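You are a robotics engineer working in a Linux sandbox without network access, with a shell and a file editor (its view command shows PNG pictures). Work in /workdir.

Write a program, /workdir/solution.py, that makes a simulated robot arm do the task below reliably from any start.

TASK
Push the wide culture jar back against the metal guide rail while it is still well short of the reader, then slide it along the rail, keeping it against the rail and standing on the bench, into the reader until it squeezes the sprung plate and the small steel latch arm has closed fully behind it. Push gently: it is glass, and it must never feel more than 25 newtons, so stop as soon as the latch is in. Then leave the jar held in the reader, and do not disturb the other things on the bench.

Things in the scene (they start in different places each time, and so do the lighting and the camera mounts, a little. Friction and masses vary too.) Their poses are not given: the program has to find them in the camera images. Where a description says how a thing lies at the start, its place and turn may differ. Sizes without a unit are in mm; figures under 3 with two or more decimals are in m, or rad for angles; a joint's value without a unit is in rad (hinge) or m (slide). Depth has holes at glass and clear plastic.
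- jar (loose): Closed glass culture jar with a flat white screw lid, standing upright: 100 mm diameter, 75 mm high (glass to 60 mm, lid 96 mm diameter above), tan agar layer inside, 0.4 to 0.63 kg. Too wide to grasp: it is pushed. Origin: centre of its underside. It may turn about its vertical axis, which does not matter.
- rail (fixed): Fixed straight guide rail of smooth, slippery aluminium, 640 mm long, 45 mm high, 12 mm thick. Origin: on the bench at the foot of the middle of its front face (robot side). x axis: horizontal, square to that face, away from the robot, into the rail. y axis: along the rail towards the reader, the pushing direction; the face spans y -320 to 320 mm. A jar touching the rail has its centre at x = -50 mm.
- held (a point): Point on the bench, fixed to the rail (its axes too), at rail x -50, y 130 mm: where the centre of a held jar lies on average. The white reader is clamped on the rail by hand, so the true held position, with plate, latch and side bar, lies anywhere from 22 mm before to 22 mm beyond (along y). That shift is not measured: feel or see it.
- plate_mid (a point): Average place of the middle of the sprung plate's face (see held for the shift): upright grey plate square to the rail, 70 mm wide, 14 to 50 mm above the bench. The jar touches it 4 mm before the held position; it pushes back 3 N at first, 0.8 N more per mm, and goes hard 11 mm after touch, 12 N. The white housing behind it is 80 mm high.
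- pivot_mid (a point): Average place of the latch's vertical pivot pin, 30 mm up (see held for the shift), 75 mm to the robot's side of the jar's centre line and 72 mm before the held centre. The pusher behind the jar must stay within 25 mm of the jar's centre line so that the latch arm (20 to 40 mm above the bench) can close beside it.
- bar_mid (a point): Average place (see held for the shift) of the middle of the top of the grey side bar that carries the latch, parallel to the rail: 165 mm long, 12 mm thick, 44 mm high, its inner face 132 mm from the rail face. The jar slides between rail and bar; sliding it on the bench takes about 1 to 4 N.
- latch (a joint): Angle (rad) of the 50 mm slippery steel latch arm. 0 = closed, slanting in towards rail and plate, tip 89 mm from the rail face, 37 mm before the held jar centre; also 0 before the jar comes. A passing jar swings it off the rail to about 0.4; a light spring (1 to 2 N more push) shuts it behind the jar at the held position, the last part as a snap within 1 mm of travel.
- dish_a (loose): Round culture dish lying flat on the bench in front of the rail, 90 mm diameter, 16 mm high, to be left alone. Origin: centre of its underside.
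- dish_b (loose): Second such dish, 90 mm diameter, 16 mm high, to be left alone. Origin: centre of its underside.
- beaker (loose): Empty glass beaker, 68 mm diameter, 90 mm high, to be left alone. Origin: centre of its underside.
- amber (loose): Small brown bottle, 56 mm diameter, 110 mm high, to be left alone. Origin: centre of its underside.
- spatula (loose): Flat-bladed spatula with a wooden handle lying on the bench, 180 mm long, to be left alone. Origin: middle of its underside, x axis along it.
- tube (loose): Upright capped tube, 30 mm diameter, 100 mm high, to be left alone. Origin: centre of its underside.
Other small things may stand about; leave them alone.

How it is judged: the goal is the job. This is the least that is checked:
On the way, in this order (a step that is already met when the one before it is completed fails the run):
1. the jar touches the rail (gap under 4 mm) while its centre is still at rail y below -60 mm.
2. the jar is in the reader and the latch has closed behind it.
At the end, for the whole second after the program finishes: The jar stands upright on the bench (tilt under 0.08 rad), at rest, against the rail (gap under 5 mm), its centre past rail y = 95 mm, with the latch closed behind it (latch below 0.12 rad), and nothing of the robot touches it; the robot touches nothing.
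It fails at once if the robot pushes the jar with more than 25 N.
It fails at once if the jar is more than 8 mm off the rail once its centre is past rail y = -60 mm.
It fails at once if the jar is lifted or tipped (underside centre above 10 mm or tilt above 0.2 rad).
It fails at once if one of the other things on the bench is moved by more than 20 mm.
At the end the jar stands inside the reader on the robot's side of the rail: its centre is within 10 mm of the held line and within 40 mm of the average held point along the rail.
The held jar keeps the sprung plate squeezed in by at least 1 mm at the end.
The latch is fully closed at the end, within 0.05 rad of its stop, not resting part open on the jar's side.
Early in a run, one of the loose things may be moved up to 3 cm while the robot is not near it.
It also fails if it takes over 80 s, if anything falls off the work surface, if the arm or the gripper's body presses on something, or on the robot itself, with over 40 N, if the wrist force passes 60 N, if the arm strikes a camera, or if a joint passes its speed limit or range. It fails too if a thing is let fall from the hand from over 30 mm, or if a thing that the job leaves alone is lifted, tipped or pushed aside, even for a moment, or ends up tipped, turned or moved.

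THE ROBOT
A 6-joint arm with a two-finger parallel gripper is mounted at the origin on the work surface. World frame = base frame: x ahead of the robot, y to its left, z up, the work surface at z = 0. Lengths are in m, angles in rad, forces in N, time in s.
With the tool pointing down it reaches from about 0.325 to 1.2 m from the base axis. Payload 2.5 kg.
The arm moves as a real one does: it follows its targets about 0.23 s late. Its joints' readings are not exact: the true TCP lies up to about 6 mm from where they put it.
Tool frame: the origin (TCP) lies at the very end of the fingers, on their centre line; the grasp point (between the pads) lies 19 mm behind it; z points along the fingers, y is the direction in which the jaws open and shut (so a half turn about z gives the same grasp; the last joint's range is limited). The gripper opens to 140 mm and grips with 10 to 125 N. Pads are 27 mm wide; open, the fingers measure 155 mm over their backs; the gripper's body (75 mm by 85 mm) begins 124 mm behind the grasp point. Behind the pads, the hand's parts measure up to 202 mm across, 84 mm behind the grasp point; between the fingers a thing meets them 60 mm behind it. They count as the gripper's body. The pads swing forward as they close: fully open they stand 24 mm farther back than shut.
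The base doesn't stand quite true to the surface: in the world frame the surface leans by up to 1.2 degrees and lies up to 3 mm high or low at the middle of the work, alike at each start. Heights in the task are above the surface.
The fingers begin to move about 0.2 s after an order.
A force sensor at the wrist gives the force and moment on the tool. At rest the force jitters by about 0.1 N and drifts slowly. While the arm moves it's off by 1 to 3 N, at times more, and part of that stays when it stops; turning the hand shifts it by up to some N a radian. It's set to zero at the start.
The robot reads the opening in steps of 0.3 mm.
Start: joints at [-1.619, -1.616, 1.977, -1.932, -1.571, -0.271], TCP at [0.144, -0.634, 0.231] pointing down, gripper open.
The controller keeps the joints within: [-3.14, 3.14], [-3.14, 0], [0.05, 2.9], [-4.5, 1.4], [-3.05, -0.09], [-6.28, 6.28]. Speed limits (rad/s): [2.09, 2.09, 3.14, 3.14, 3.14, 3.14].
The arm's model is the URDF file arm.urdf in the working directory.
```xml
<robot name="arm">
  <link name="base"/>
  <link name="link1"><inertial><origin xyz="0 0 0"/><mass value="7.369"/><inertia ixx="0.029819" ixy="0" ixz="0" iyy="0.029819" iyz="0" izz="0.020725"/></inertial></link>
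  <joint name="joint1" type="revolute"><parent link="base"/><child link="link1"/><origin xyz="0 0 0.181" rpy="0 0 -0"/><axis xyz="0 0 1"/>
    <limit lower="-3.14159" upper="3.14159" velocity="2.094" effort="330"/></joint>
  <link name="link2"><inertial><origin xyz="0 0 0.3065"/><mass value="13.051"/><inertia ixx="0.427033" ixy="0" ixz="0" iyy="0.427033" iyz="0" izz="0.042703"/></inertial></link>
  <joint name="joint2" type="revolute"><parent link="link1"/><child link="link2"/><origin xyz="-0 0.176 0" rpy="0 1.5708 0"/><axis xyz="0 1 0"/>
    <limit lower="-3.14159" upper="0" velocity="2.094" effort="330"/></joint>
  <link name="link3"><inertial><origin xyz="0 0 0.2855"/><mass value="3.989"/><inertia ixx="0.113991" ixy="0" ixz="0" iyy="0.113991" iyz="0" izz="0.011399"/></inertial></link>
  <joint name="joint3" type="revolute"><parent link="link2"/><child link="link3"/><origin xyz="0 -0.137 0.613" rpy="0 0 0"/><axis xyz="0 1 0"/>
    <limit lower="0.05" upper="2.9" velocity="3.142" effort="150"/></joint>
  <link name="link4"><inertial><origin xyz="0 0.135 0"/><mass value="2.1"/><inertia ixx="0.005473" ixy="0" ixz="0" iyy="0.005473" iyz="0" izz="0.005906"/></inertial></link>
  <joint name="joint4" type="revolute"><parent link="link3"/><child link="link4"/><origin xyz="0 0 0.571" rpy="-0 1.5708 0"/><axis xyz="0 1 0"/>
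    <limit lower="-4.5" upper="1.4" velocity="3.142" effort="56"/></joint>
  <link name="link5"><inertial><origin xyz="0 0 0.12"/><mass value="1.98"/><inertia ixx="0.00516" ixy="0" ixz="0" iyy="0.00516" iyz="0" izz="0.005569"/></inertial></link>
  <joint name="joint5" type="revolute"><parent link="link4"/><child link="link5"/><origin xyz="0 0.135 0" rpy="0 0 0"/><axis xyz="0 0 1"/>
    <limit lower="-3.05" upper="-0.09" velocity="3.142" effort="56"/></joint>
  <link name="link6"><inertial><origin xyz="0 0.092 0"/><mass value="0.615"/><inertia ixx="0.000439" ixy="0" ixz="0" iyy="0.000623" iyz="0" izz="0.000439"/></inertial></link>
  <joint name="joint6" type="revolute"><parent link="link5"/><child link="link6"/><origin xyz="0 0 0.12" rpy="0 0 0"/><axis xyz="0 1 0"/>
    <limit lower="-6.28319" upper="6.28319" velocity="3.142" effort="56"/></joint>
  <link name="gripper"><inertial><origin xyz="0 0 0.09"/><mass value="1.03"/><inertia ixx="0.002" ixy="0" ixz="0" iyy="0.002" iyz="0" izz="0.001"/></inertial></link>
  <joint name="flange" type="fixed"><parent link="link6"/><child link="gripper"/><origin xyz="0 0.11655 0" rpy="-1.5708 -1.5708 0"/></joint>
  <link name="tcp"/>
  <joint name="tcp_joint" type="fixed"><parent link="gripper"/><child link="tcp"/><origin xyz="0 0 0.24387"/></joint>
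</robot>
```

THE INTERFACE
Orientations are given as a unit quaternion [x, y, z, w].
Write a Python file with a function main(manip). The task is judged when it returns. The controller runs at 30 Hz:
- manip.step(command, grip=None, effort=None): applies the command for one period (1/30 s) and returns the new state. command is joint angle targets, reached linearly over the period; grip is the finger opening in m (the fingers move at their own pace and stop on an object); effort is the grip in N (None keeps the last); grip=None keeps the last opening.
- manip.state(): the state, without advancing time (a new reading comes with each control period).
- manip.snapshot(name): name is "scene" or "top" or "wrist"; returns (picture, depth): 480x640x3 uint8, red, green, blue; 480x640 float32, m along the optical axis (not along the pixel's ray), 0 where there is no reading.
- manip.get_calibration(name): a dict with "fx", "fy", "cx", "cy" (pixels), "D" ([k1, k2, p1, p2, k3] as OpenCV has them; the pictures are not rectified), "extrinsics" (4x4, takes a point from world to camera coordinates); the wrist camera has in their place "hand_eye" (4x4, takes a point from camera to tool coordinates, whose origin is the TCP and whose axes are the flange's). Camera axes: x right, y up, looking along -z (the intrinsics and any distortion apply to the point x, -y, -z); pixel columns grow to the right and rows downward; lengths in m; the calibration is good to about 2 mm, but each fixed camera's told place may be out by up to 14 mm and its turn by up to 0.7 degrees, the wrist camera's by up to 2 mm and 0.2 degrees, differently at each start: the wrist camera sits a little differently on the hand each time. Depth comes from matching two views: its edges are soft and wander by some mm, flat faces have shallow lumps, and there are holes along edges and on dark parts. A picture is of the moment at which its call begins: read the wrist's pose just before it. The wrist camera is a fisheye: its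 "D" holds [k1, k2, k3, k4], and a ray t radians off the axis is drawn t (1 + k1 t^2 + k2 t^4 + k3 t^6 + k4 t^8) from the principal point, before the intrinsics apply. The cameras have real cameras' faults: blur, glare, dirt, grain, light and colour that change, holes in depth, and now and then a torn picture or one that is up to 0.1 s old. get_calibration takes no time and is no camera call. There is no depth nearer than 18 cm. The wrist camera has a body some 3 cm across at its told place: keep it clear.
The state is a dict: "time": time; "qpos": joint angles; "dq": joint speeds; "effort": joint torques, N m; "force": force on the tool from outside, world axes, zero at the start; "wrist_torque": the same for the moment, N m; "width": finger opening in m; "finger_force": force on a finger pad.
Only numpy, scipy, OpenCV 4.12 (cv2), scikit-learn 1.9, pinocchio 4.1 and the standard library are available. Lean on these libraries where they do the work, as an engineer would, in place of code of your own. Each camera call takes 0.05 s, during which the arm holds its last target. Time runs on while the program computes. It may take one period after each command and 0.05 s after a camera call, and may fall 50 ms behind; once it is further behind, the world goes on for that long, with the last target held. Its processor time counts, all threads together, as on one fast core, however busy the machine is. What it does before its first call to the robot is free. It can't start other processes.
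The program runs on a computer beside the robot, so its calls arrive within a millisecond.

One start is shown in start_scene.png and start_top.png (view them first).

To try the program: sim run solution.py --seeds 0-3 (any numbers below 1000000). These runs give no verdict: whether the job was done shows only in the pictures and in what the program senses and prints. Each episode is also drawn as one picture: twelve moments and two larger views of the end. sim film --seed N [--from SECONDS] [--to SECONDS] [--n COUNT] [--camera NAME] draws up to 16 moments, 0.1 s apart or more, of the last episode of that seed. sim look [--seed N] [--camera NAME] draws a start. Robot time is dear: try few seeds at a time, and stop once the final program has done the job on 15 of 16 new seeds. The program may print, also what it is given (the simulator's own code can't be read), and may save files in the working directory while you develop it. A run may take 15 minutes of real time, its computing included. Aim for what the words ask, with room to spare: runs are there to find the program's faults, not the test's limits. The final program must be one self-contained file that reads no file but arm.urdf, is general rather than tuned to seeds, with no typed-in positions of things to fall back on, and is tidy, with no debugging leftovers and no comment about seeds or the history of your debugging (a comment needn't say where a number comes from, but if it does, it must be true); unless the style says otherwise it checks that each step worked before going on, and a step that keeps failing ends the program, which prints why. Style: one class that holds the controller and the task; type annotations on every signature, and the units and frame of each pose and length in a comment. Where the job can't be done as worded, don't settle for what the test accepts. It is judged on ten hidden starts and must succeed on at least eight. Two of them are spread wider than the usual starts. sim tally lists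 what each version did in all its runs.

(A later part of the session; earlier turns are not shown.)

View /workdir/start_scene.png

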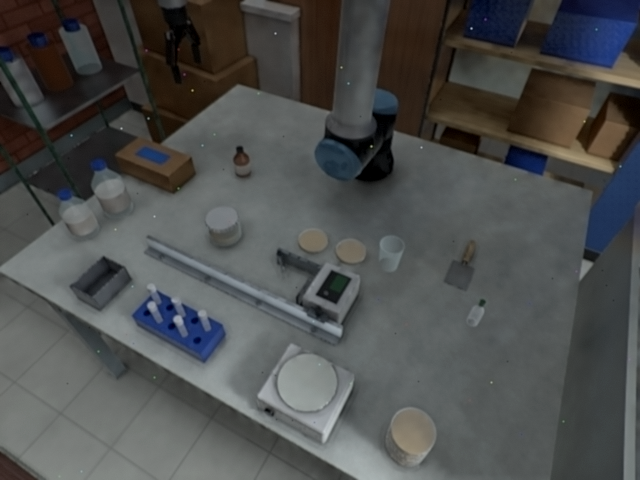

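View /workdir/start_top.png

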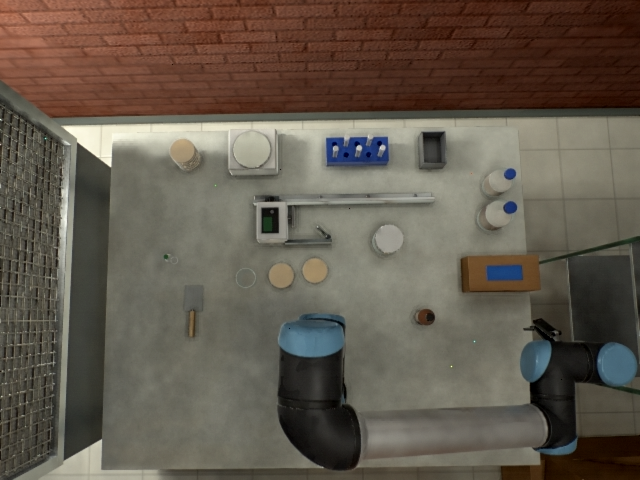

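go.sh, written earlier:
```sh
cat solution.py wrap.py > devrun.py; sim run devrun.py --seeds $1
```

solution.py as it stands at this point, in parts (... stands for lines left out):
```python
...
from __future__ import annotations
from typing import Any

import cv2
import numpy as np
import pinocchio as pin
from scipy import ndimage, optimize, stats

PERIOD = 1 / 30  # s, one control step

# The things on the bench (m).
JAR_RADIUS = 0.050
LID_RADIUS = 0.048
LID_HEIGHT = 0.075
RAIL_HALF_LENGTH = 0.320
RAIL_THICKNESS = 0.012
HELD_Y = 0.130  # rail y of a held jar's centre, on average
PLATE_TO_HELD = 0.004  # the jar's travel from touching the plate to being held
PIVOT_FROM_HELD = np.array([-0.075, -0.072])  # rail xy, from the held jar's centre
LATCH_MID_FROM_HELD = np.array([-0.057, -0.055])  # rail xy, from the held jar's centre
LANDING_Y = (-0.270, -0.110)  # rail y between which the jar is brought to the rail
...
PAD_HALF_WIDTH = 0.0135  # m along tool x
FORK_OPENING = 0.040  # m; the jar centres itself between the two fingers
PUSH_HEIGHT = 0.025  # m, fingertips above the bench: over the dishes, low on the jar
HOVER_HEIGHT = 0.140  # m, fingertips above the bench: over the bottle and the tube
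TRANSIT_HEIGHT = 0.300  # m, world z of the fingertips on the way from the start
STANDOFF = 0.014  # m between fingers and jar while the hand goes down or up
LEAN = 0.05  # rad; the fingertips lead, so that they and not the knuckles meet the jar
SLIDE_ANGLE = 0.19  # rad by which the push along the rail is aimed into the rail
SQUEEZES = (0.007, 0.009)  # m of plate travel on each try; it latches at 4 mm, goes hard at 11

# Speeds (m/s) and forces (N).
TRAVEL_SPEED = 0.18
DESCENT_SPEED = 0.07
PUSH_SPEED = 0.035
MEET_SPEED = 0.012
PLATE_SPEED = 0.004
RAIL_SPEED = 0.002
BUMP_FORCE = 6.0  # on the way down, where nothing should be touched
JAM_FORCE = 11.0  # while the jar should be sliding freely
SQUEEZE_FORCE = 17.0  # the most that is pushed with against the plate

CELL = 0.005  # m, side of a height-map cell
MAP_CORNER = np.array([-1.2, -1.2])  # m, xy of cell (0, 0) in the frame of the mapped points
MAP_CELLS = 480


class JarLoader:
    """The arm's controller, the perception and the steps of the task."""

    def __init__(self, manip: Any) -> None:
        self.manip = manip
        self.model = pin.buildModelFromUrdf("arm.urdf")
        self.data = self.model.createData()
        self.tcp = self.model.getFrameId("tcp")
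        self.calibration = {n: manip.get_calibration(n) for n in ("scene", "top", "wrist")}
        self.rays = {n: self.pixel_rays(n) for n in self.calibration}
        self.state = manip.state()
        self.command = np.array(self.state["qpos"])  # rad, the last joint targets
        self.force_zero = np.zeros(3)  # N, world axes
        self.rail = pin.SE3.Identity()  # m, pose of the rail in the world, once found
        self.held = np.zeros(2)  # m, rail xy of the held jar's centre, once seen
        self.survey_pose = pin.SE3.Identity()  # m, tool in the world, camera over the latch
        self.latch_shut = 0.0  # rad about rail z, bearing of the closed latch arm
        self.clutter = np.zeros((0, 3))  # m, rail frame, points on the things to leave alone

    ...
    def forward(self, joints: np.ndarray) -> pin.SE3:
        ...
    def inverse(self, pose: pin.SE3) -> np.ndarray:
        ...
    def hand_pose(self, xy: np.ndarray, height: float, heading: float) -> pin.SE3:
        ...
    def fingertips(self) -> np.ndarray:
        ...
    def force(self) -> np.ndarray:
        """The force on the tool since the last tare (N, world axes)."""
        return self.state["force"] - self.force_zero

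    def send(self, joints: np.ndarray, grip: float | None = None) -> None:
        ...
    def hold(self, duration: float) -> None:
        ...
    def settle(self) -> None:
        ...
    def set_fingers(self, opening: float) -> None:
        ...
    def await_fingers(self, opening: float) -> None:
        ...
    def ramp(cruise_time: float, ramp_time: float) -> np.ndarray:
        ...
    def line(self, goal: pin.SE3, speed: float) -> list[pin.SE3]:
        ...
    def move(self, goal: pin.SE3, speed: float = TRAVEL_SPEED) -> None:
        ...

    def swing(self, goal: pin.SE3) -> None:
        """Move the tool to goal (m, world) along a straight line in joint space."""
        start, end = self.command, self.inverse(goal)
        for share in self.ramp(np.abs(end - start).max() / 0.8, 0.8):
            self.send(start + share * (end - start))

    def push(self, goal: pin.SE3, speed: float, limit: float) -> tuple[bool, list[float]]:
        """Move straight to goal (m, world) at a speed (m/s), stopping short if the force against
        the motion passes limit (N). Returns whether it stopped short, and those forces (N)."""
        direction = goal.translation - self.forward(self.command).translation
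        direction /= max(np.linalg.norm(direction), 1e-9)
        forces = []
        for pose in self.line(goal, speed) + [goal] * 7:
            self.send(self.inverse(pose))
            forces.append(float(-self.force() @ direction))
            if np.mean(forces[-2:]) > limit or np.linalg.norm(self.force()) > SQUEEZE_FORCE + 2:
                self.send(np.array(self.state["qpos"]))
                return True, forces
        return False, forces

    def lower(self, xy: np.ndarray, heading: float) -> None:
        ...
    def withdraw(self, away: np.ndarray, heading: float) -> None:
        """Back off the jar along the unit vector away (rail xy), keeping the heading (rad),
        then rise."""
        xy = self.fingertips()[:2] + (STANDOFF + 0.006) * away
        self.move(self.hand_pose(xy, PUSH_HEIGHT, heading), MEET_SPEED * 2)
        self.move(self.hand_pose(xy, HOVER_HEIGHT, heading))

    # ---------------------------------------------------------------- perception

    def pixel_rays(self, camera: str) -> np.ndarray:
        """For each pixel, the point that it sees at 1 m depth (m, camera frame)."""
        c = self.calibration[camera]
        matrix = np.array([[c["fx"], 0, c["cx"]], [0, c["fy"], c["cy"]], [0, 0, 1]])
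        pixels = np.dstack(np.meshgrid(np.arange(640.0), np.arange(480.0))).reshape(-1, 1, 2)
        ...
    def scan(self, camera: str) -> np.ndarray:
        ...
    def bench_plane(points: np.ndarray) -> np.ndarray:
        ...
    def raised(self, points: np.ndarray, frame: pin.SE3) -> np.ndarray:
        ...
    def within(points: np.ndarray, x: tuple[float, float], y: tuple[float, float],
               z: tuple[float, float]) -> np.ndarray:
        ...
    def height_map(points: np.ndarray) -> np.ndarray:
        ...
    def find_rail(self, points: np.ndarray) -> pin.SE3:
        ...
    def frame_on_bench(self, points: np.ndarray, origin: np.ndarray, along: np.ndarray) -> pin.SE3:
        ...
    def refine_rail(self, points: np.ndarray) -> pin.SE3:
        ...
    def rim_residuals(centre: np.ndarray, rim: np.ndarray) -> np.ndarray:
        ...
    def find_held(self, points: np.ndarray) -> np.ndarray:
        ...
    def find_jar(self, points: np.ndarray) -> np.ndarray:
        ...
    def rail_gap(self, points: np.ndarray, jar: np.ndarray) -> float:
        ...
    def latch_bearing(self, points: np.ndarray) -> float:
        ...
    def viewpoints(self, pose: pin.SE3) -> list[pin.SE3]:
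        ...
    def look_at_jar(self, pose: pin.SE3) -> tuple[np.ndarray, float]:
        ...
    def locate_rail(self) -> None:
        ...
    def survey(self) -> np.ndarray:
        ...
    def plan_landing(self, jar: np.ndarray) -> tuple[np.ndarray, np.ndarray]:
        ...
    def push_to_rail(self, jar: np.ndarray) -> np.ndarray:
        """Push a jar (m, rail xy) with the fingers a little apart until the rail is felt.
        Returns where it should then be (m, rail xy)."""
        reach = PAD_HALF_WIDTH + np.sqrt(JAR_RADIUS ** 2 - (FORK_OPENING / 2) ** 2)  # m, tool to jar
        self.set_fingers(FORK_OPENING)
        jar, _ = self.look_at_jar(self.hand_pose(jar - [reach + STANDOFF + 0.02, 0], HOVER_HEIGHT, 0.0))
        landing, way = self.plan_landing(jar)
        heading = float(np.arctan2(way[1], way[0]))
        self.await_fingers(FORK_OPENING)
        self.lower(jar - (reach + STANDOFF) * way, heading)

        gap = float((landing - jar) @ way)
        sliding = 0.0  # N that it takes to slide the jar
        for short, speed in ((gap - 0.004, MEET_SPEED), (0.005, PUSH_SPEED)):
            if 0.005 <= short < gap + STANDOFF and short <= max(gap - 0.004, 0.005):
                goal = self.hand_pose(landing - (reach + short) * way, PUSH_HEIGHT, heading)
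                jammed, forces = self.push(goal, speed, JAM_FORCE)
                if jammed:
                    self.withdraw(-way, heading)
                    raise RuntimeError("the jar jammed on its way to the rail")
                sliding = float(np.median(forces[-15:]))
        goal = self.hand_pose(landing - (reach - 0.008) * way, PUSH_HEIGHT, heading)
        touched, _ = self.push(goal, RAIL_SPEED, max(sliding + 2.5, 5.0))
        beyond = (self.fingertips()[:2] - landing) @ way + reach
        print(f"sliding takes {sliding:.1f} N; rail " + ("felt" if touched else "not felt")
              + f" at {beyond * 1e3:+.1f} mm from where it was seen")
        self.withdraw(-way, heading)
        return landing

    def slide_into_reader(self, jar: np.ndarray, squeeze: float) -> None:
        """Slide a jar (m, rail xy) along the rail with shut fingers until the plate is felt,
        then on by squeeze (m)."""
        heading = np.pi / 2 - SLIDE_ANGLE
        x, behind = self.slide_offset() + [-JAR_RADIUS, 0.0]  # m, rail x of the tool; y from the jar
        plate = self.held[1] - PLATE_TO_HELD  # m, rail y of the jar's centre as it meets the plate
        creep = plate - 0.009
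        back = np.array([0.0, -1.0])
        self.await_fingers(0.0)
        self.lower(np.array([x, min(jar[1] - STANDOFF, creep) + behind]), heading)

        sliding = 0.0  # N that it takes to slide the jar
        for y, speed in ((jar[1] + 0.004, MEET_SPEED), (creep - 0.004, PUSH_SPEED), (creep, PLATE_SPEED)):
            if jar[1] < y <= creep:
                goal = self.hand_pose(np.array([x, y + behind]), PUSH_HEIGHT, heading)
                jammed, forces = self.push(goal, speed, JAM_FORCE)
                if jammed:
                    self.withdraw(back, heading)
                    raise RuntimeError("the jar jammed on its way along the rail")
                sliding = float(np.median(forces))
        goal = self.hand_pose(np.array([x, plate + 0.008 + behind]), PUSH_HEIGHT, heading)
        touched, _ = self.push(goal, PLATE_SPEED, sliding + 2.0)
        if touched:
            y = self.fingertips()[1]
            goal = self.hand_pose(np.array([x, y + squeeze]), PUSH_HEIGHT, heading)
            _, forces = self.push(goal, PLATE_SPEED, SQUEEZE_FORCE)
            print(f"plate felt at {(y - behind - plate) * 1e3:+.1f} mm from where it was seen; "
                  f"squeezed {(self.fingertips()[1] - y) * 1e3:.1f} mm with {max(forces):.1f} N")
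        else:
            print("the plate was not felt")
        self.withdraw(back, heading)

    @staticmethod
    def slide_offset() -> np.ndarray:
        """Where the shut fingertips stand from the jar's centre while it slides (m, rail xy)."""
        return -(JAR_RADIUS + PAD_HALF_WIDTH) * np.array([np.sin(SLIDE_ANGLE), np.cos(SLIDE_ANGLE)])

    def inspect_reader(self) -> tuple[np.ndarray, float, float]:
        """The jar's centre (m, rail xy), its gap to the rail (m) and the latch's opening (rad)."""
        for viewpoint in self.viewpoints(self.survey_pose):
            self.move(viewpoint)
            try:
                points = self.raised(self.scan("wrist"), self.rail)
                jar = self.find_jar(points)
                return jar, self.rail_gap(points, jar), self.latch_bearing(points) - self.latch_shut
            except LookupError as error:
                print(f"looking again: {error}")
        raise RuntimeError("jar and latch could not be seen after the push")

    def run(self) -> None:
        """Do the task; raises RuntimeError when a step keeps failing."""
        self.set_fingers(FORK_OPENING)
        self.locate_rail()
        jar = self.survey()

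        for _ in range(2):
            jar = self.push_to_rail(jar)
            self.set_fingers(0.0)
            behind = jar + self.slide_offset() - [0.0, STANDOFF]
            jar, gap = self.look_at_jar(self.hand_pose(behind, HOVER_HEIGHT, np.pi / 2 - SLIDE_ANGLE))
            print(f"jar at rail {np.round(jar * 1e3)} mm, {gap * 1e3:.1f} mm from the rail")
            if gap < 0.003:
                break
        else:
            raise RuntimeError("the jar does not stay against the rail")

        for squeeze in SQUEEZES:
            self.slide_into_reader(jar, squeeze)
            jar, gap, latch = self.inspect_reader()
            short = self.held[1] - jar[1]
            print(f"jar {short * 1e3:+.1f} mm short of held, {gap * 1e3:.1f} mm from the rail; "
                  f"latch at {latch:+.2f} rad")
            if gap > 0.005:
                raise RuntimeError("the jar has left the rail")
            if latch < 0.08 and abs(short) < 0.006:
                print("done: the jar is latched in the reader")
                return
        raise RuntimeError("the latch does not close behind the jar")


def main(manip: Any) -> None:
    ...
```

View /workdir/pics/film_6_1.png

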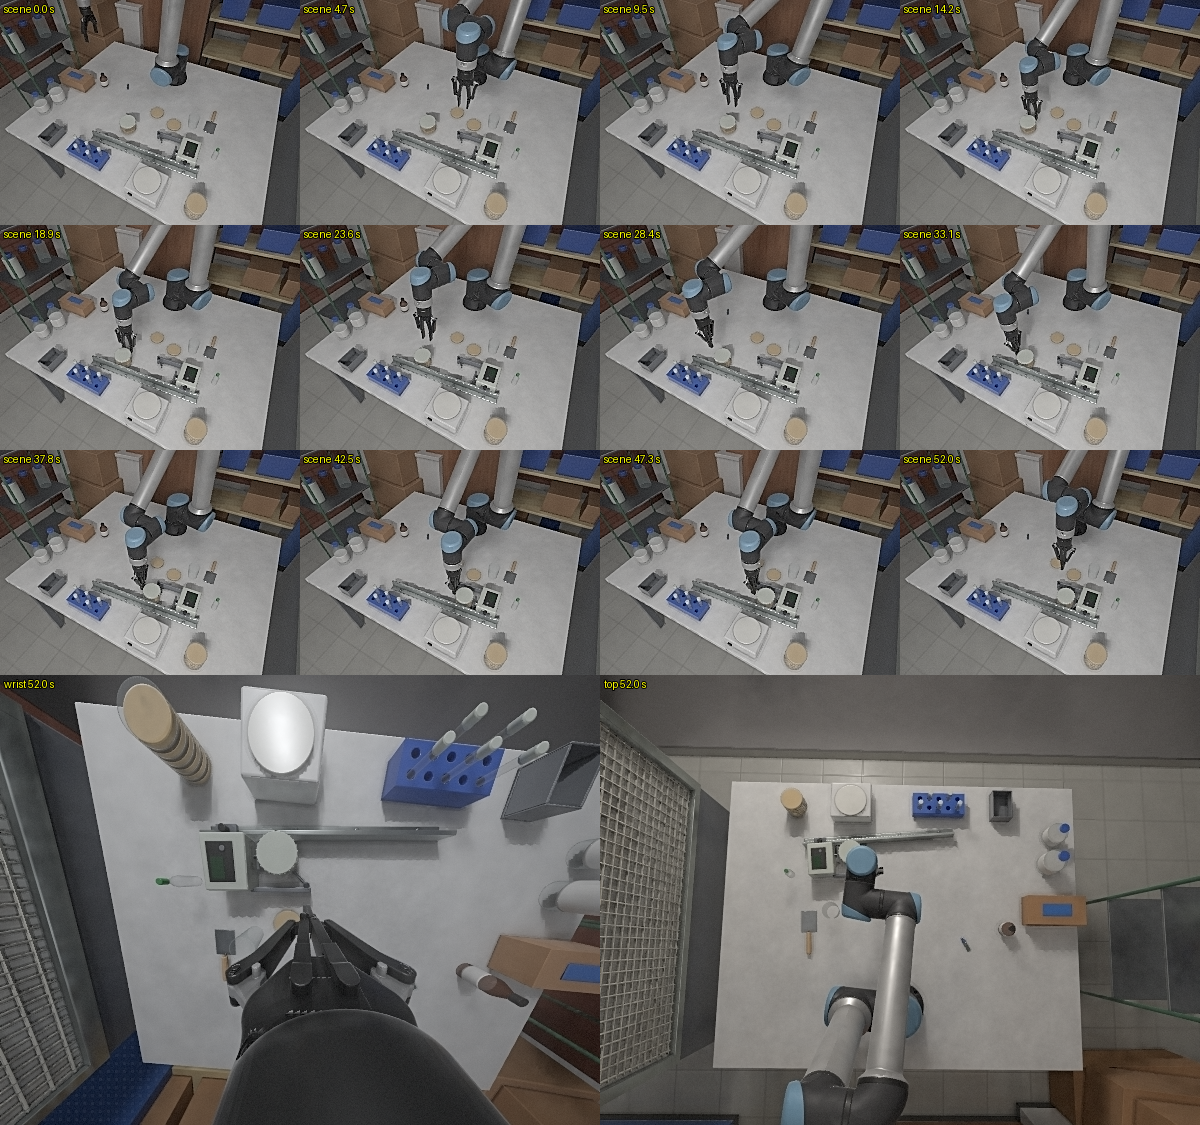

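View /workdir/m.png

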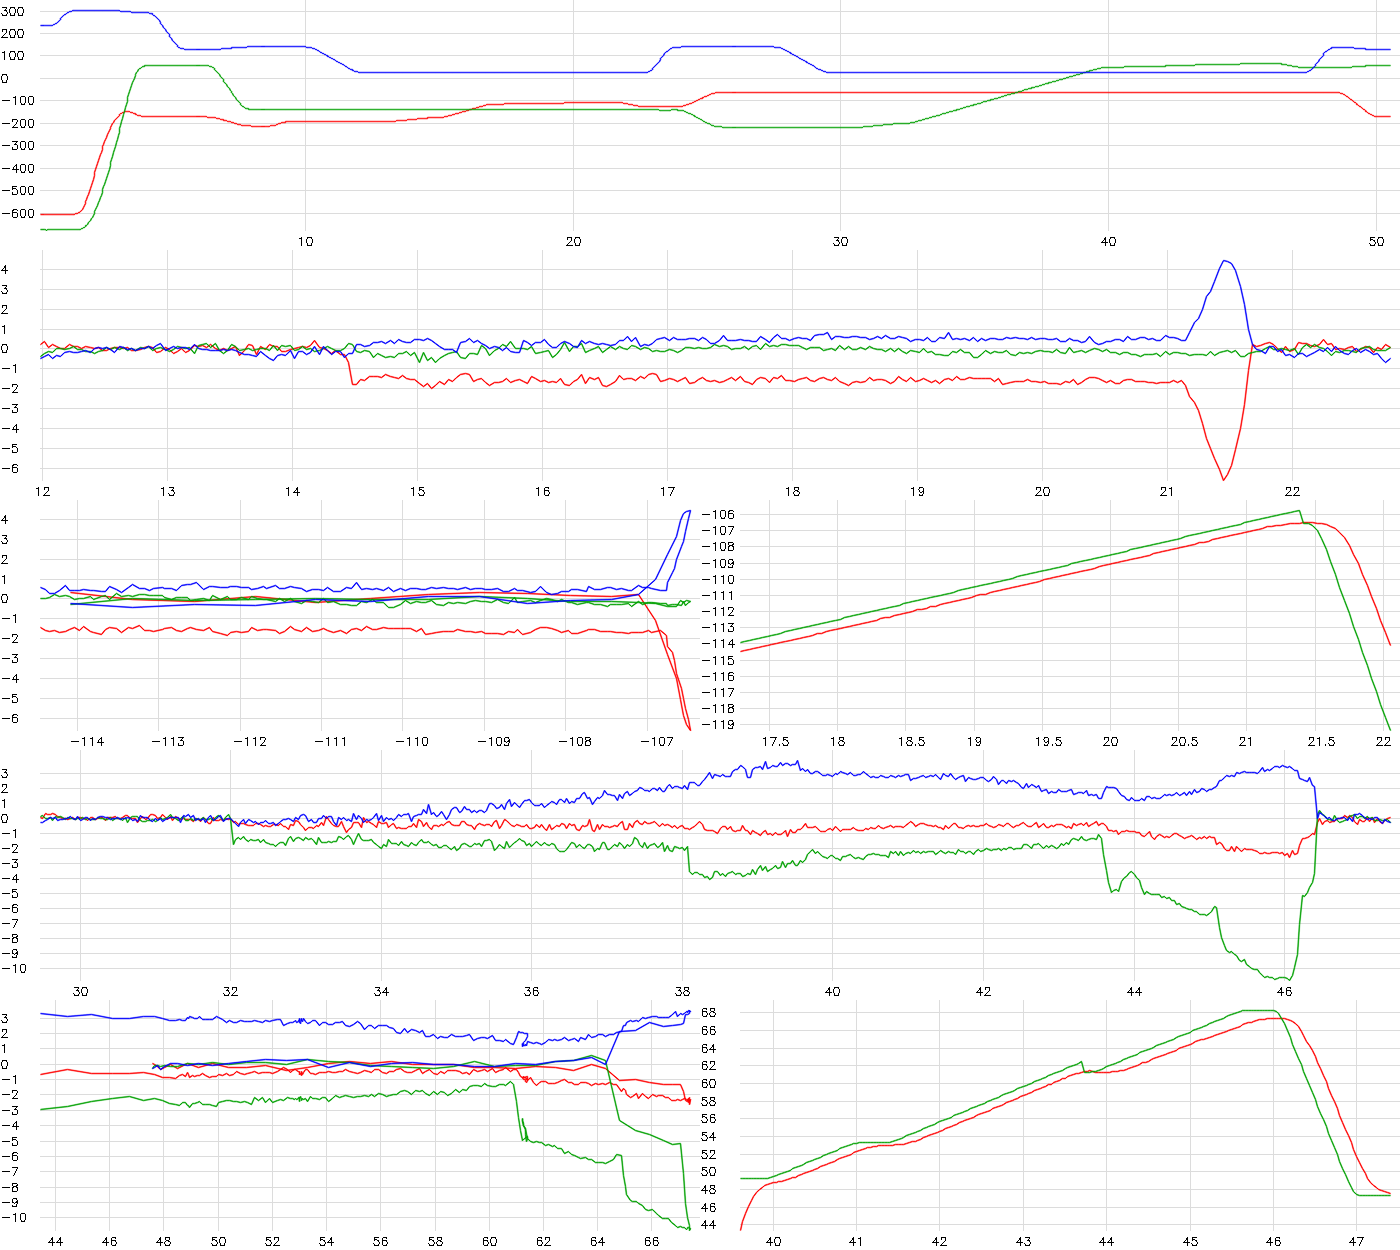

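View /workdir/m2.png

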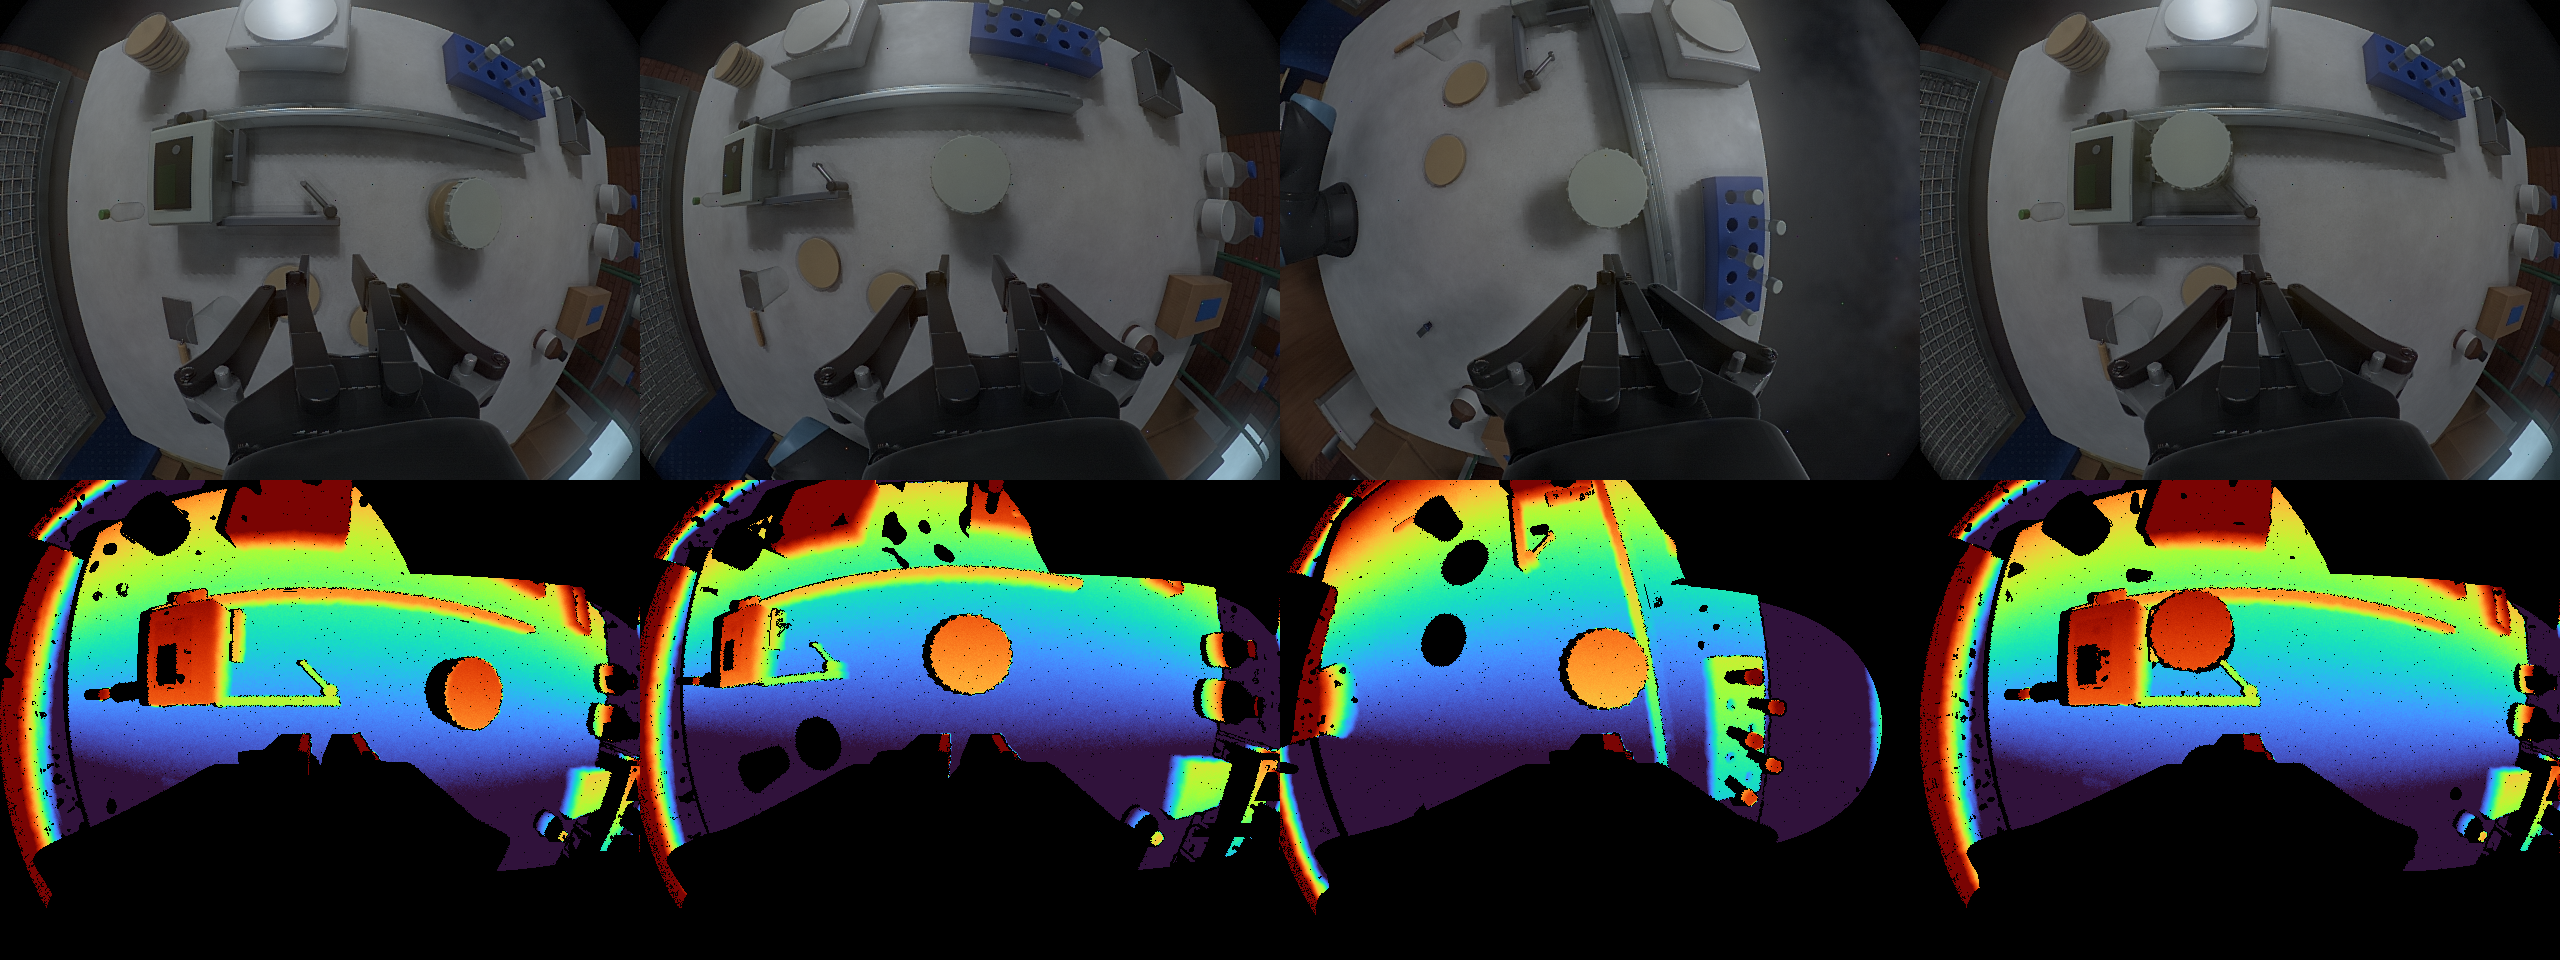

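```bash
cd /workdir; python3 - <<'E'
s=open('solution.py').read()
def between(a,b,new):
    global s
    i=s.index(a); j=s.index(b,i); s=s[:i]+new+s[j:]
def rep(a,b):
    global s
    assert a in s,a
    s=s.replace(a,b)
between("    def push(self","    # ---------------------------------------------------------------- perception",'''    def guarded_move(self, shift: np.ndarray, speed: float, limit: float) -> tuple[bool, list[float]]:
        """Move the tool by shift (m, rail axes) at a speed (m/s), stopping short if the force
        against the motion passes limit (N). Returns whether it stopped short, and those forces.

        The hand gives way vertically, so the pads neither press the jar down nor lift it."""
        goal = self.forward(self.command)
        goal.translation += self.rail.rotation @ shift
        direction = shift / max(np.linalg.norm(shift), 1e-9)
        rise, forces = 0.0, []
        for pose in self.line(goal, speed) + [goal] * LAG_STEPS:
            self.send(self.inverse(pin.SE3(pose.rotation, pose.translation + [0.0, 0.0, rise])))
            force = self.force()
            rise = np.clip(rise + GIVE * force[2] * PERIOD, -MAX_GIVE, MAX_GIVE)
            forces.append(float(-force @ direction))
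            if np.mean(forces[-2:]) > limit or np.linalg.norm(force) > STOP_FORCE:
                self.send(np.array(self.state["qpos"]))
                return True, forces
        return False, forces

    def push(self, xy: np.ndarray, speed: float, limit: float) -> tuple[bool, list[float]]:
        """A guarded move of the fingertips along the bench to rail xy (m), at a speed (m/s)
        and with a force limit (N)."""
        start = self.rail.actInv(self.forward(self.command).translation)
        return self.guarded_move(np.r_[xy - start[:2], 0.0], speed, limit)

    def lower(self, xy: np.ndarray, heading: float) -> None:
        """Bring the fingertips down to pushing height at rail xy (m) and heading (rad)."""
        above = self.hand_pose(xy, HOVER_HEIGHT, heading)
        self.move(above)
        self.settle()
        down = np.array([0.0, 0.0, PUSH_HEIGHT - HOVER_HEIGHT])
        if self.guarded_move(down, DESCENT_SPEED, BUMP_FORCE)[0]:
            self.move(above)
            raise RuntimeError("the fingers met something on the way down behind the jar")
        self.settle()

    def shove(self, contact: np.ndarray, way: np.ndarray, distance: float, heading: float) -> None:
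        """Come down behind the jar, meet it slowly and push it a distance (m) along the unit
        vector way (rail xy). contact (m, rail xy) is where the fingertips just touch it, at
        heading (rad)."""
        self.lower(contact - STANDOFF * way, heading)
        for travel, speed in ((min(0.004, distance), MEET_SPEED), (distance, PUSH_SPEED)):
            jammed, forces = self.push(contact + travel * way, speed, JAM_FORCE)
            if jammed:
                self.withdraw(way, heading)
                raise RuntimeError("the jar jammed where it should slide freely")
        if distance > 0.008:
            self.sliding_force = float(np.median(forces[-12:]))

    def withdraw(self, way: np.ndarray, heading: float) -> None:
        """Back off the jar against the unit vector way (rail xy) at heading (rad), then rise."""
        x, y, height = self.fingertips()
        xy = np.array([x, y]) - (STANDOFF + 0.006) * way
        self.move(self.hand_pose(xy, height, heading), RELEASE_SPEED)
        self.move(self.hand_pose(xy, HOVER_HEIGHT, heading))

''')
rep('''tare (N, world axes)."""
        return self.state["force"] - self.force_zero''','''tare (N, rail axes)."""
        return (self.state["force"] - self.force_zero) @ self.rail.rotation''')
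rep("        self.clutter = np.zeros((0, 3))  # m, rail frame, points on the things to leave alone\n","        self.sliding_force = 3.0  # N that it takes to slide the jar; measured while pushing\n")
rep("PERIOD = 1 / 30  # s, one control step\n","PERIOD = 1 / 30  # s, one control step\nLAG_STEPS = 7  # periods by which the arm trails its command\n")
rep("MEET_SPEED = 0.012\n","RELEASE_SPEED = 0.025\nMEET_SPEED = 0.012\n")
rep("RAIL_SPEED = 0.002","RAIL_SPEED = 0.003")
rep("JAM_FORCE = 11.0","JAM_FORCE = 12.0")
rep("SQUEEZE_FORCE = 17.0  # the most that is pushed with against the plate\n","SQUEEZE_FORCE = 17.0  # the most that is pushed with against the plate\nSTOP_FORCE = 19.0  # in any direction, in any guarded move\nGIVE = 0.0003  # m/s of vertical give per N\nMAX_GIVE = 0.003  # m of vertical give in one move\n")
between("        self.lower(jar - (reach + STANDOFF) * way, heading)","    def inspect_reader",'''        self.shove(jar - reach * way, way, float((landing - jar) @ way) - 0.006, heading)
        seen = landing - reach * way  # m, rail xy of the fingertips as the jar meets the rail
        touched, _ = self.push(seen + 0.010 * way, RAIL_SPEED, self.sliding_force + 3.0)
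        if touched:
            print(f"rail felt {(self.fingertips()[:2] - seen) @ way * 1e3:+.1f} mm from where it "
                  f"was seen; sliding takes {self.sliding_force:.1f} N")
        else:
            print("the rail was not felt")
        self.withdraw(way, heading)
        return landing

    def slide_into_reader(self, jar: np.ndarray, squeeze: float) -> None:
        """Slide a jar (m, rail xy) along the rail with shut fingers until the plate is felt,
        then on by squeeze (m)."""
        way = np.array([0.0, 1.0])
        contact = np.array([-JAR_RADIUS, jar[1]]) + SLIDE_OFFSET
        seen = self.held - PLATE_TO_HELD * way + SLIDE_OFFSET  # m, rail xy of the fingertips at the plate
        self.await_fingers(0.0)
        self.shove(contact, way, float(seen[1] - contact[1]) - 0.009, SLIDE_HEADING)
        touched, _ = self.push(seen + 0.008 * way, PLATE_SPEED, self.sliding_force + 1.5)
        if touched:
            felt = self.fingertips()[1]
            _, forces = self.guarded_move(np.r_[squeeze * way, 0.0], PLATE_SPEED, SQUEEZE_FORCE)
            print(f"plate felt {(felt - seen[1]) * 1e3:+.1f} mm from where it was seen; "
                  f"squeezed {(self.fingertips()[1] - felt) * 1e3:.1f} mm with {max(forces):.1f} N")
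        else:
            print("the plate was not felt")
        self.withdraw(way, SLIDE_HEADING)

''')
rep("SLIDE_ANGLE = 0.19  # rad by which the push along the rail is aimed into the rail\n","""SLIDE_HEADING = np.pi / 2 - 0.19  # rad from rail x: along the rail, aimed a little into it
# m, rail xy of the shut fingertips from the centre of the sliding jar
SLIDE_OFFSET = -(JAR_RADIUS + PAD_HALF_WIDTH) * np.array([np.cos(SLIDE_HEADING), np.sin(SLIDE_HEADING)])
""")
rep("jar + self.slide_offset()","jar + SLIDE_OFFSET")
rep("np.pi / 2 - SLIDE_ANGLE","SLIDE_HEADING")
open('solution.py','w').write(s)
E
sh go.sh 2-7
```

```text
seed 2: ran (52.03 s, 0.08 s of it while the program computed)
  peaks (forces smoothed over 0.04 s; joint_speed as a share of its limit): {'wrist_N': 9.84, 'joint_speed': 0.38}
  printed:
    jar at rail [-102. -217.] mm, to be held at [-50. 129.] mm
    rail felt +3.5 mm from where it was seen; sliding takes 1.3 N
    jar at rail [ -48. -220.] mm, -0.2 mm from the rail
    plate felt +1.0 mm from where it was seen; squeezed 6.1 mm with 9.7 N
    jar +0.9 mm short of held, -0.2 mm from the rail; latch at -0.02 rad
    done: the jar is latched in the reader
    tag 3062 t 50.6 rail [0.572 0.013 0.004] -5.2
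seed 3: ran (50.16 s, 0.07 s of it while the program computed)
  peaks (forces smoothed over 0.04 s; joint_speed as a share of its limit): {'wrist_N': 9.58, 'joint_speed': 0.38}
  printed:
    jar at rail [-119. -165.] mm, to be held at [-50. 128.] mm
    rail felt +2.4 mm from where it was seen; sliding takes 1.4 N
    jar at rail [ -50. -166.] mm, -0.3 mm from the rail
    plate felt +0.7 mm from where it was seen; squeezed 6.0 mm with 9.4 N
    jar +0.2 mm short of held, -1.0 mm from the rail; latch at -0.00 rad
    done: the jar is latched in the reader
    tag 1800 t 48.7 rail [ 0.677 -0.085  0.005] 0.5
seed 4: ran (49.17 s, 0.08 s of it while the program computed)
  peaks (forces smoothed over 0.04 s; joint_speed as a share of its limit): {'wrist_N': 9.15, 'joint_speed': 0.39}
  printed:
    jar at rail [-123. -136.] mm, to be held at [-50. 147.] mm
    rail felt +0.7 mm from where it was seen; sliding takes 1.0 N
    jar at rail [ -51. -138.] mm, -0.1 mm from the rail
    plate felt +0.1 mm from where it was seen; squeezed 6.2 mm with 9.1 N
    jar +0.9 mm short of held, -0.3 mm from the rail; latch at -0.00 rad
    done: the jar is latched in the reader
    tag 1686 t 47.7 rail [0.6   0.033 0.004] -5.0
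seed 5: ran (49.83 s, 0.07 s of it while the program computed)
  peaks (forces smoothed over 0.04 s; joint_speed as a share of its limit): {'wrist_N': 9.2, 'joint_speed': 0.39}
  printed:
    jar at rail [-122. -173.] mm, to be held at [-50. 127.] mm
    rail felt +0.3 mm from where it was seen; sliding takes 1.1 N
    jar at rail [ -50. -173.] mm, -0.1 mm from the rail
    plate felt +0.9 mm from where it was seen; squeezed 6.0 mm with 9.3 N
    jar +0.7 mm short of held, -0.6 mm from the rail; latch at +0.00 rad
    done: the jar is latched in the reader
    tag 8433 t 48.4 rail [ 0.71  -0.01   0.004] -2.9
seed 6: ran (50.33 s, 0.12 s of it while the program computed)
  peaks (forces smoothed over 0.04 s; joint_speed as a share of its limit): {'wrist_N': 9.75, 'joint_speed': 0.38}
  printed:
    jar at rail [-107. -156.] mm, to be held at [-50. 158.] mm
    rail felt +2.0 mm from where it was seen; sliding takes 1.3 N
    jar at rail [ -49. -157.] mm, -0.4 mm from the rail
    plate felt +1.4 mm from where it was seen; squeezed 6.1 mm with 9.6 N
    jar +0.7 mm short of held, -0.7 mm from the rail; latch at -0.02 rad
    done: the jar is latched in the reader
    tag 0785 t 48.8 rail [ 0.614 -0.065  0.006] -1.7
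seed 7: ran (51.15 s, 0.17 s of it while the program computed)
  peaks (forces smoothed over 0.04 s; joint_speed as a share of its limit): {'wrist_N': 9.55, 'joint_speed': 0.37}
  printed:
    jar at rail [ -92. -231.] mm, to be held at [-50. 118.] mm
    rail felt +1.8 mm from where it was seen; sliding takes 1.4 N
    jar at rail [ -50. -234.] mm, -0.5 mm from the rail
    plate felt +0.8 mm from where it was seen; squeezed 6.1 mm with 9.6 N
    jar +0.3 mm short of held, -0.7 mm from the rail; latch at -0.00 rad
    done: the jar is latched in the reader
    tag 6407 t 49.6 rail [ 0.568 -0.026  0.006] -3.3
seed 2 drawn, picture: /workdir/pics/film_12_2.png
seed 3 drawn, picture: /workdir/pics/film_12_3.png
seed 4 drawn, picture: /workdir/pics/film_12_4.png
seed 5 drawn, picture: /workdir/pics/film_12_5.png
seed 6 drawn, picture: /workdir/pics/film_12_6.png
seed 7 drawn, picture: /workdir/pics/film_12_7.png
6 run
```

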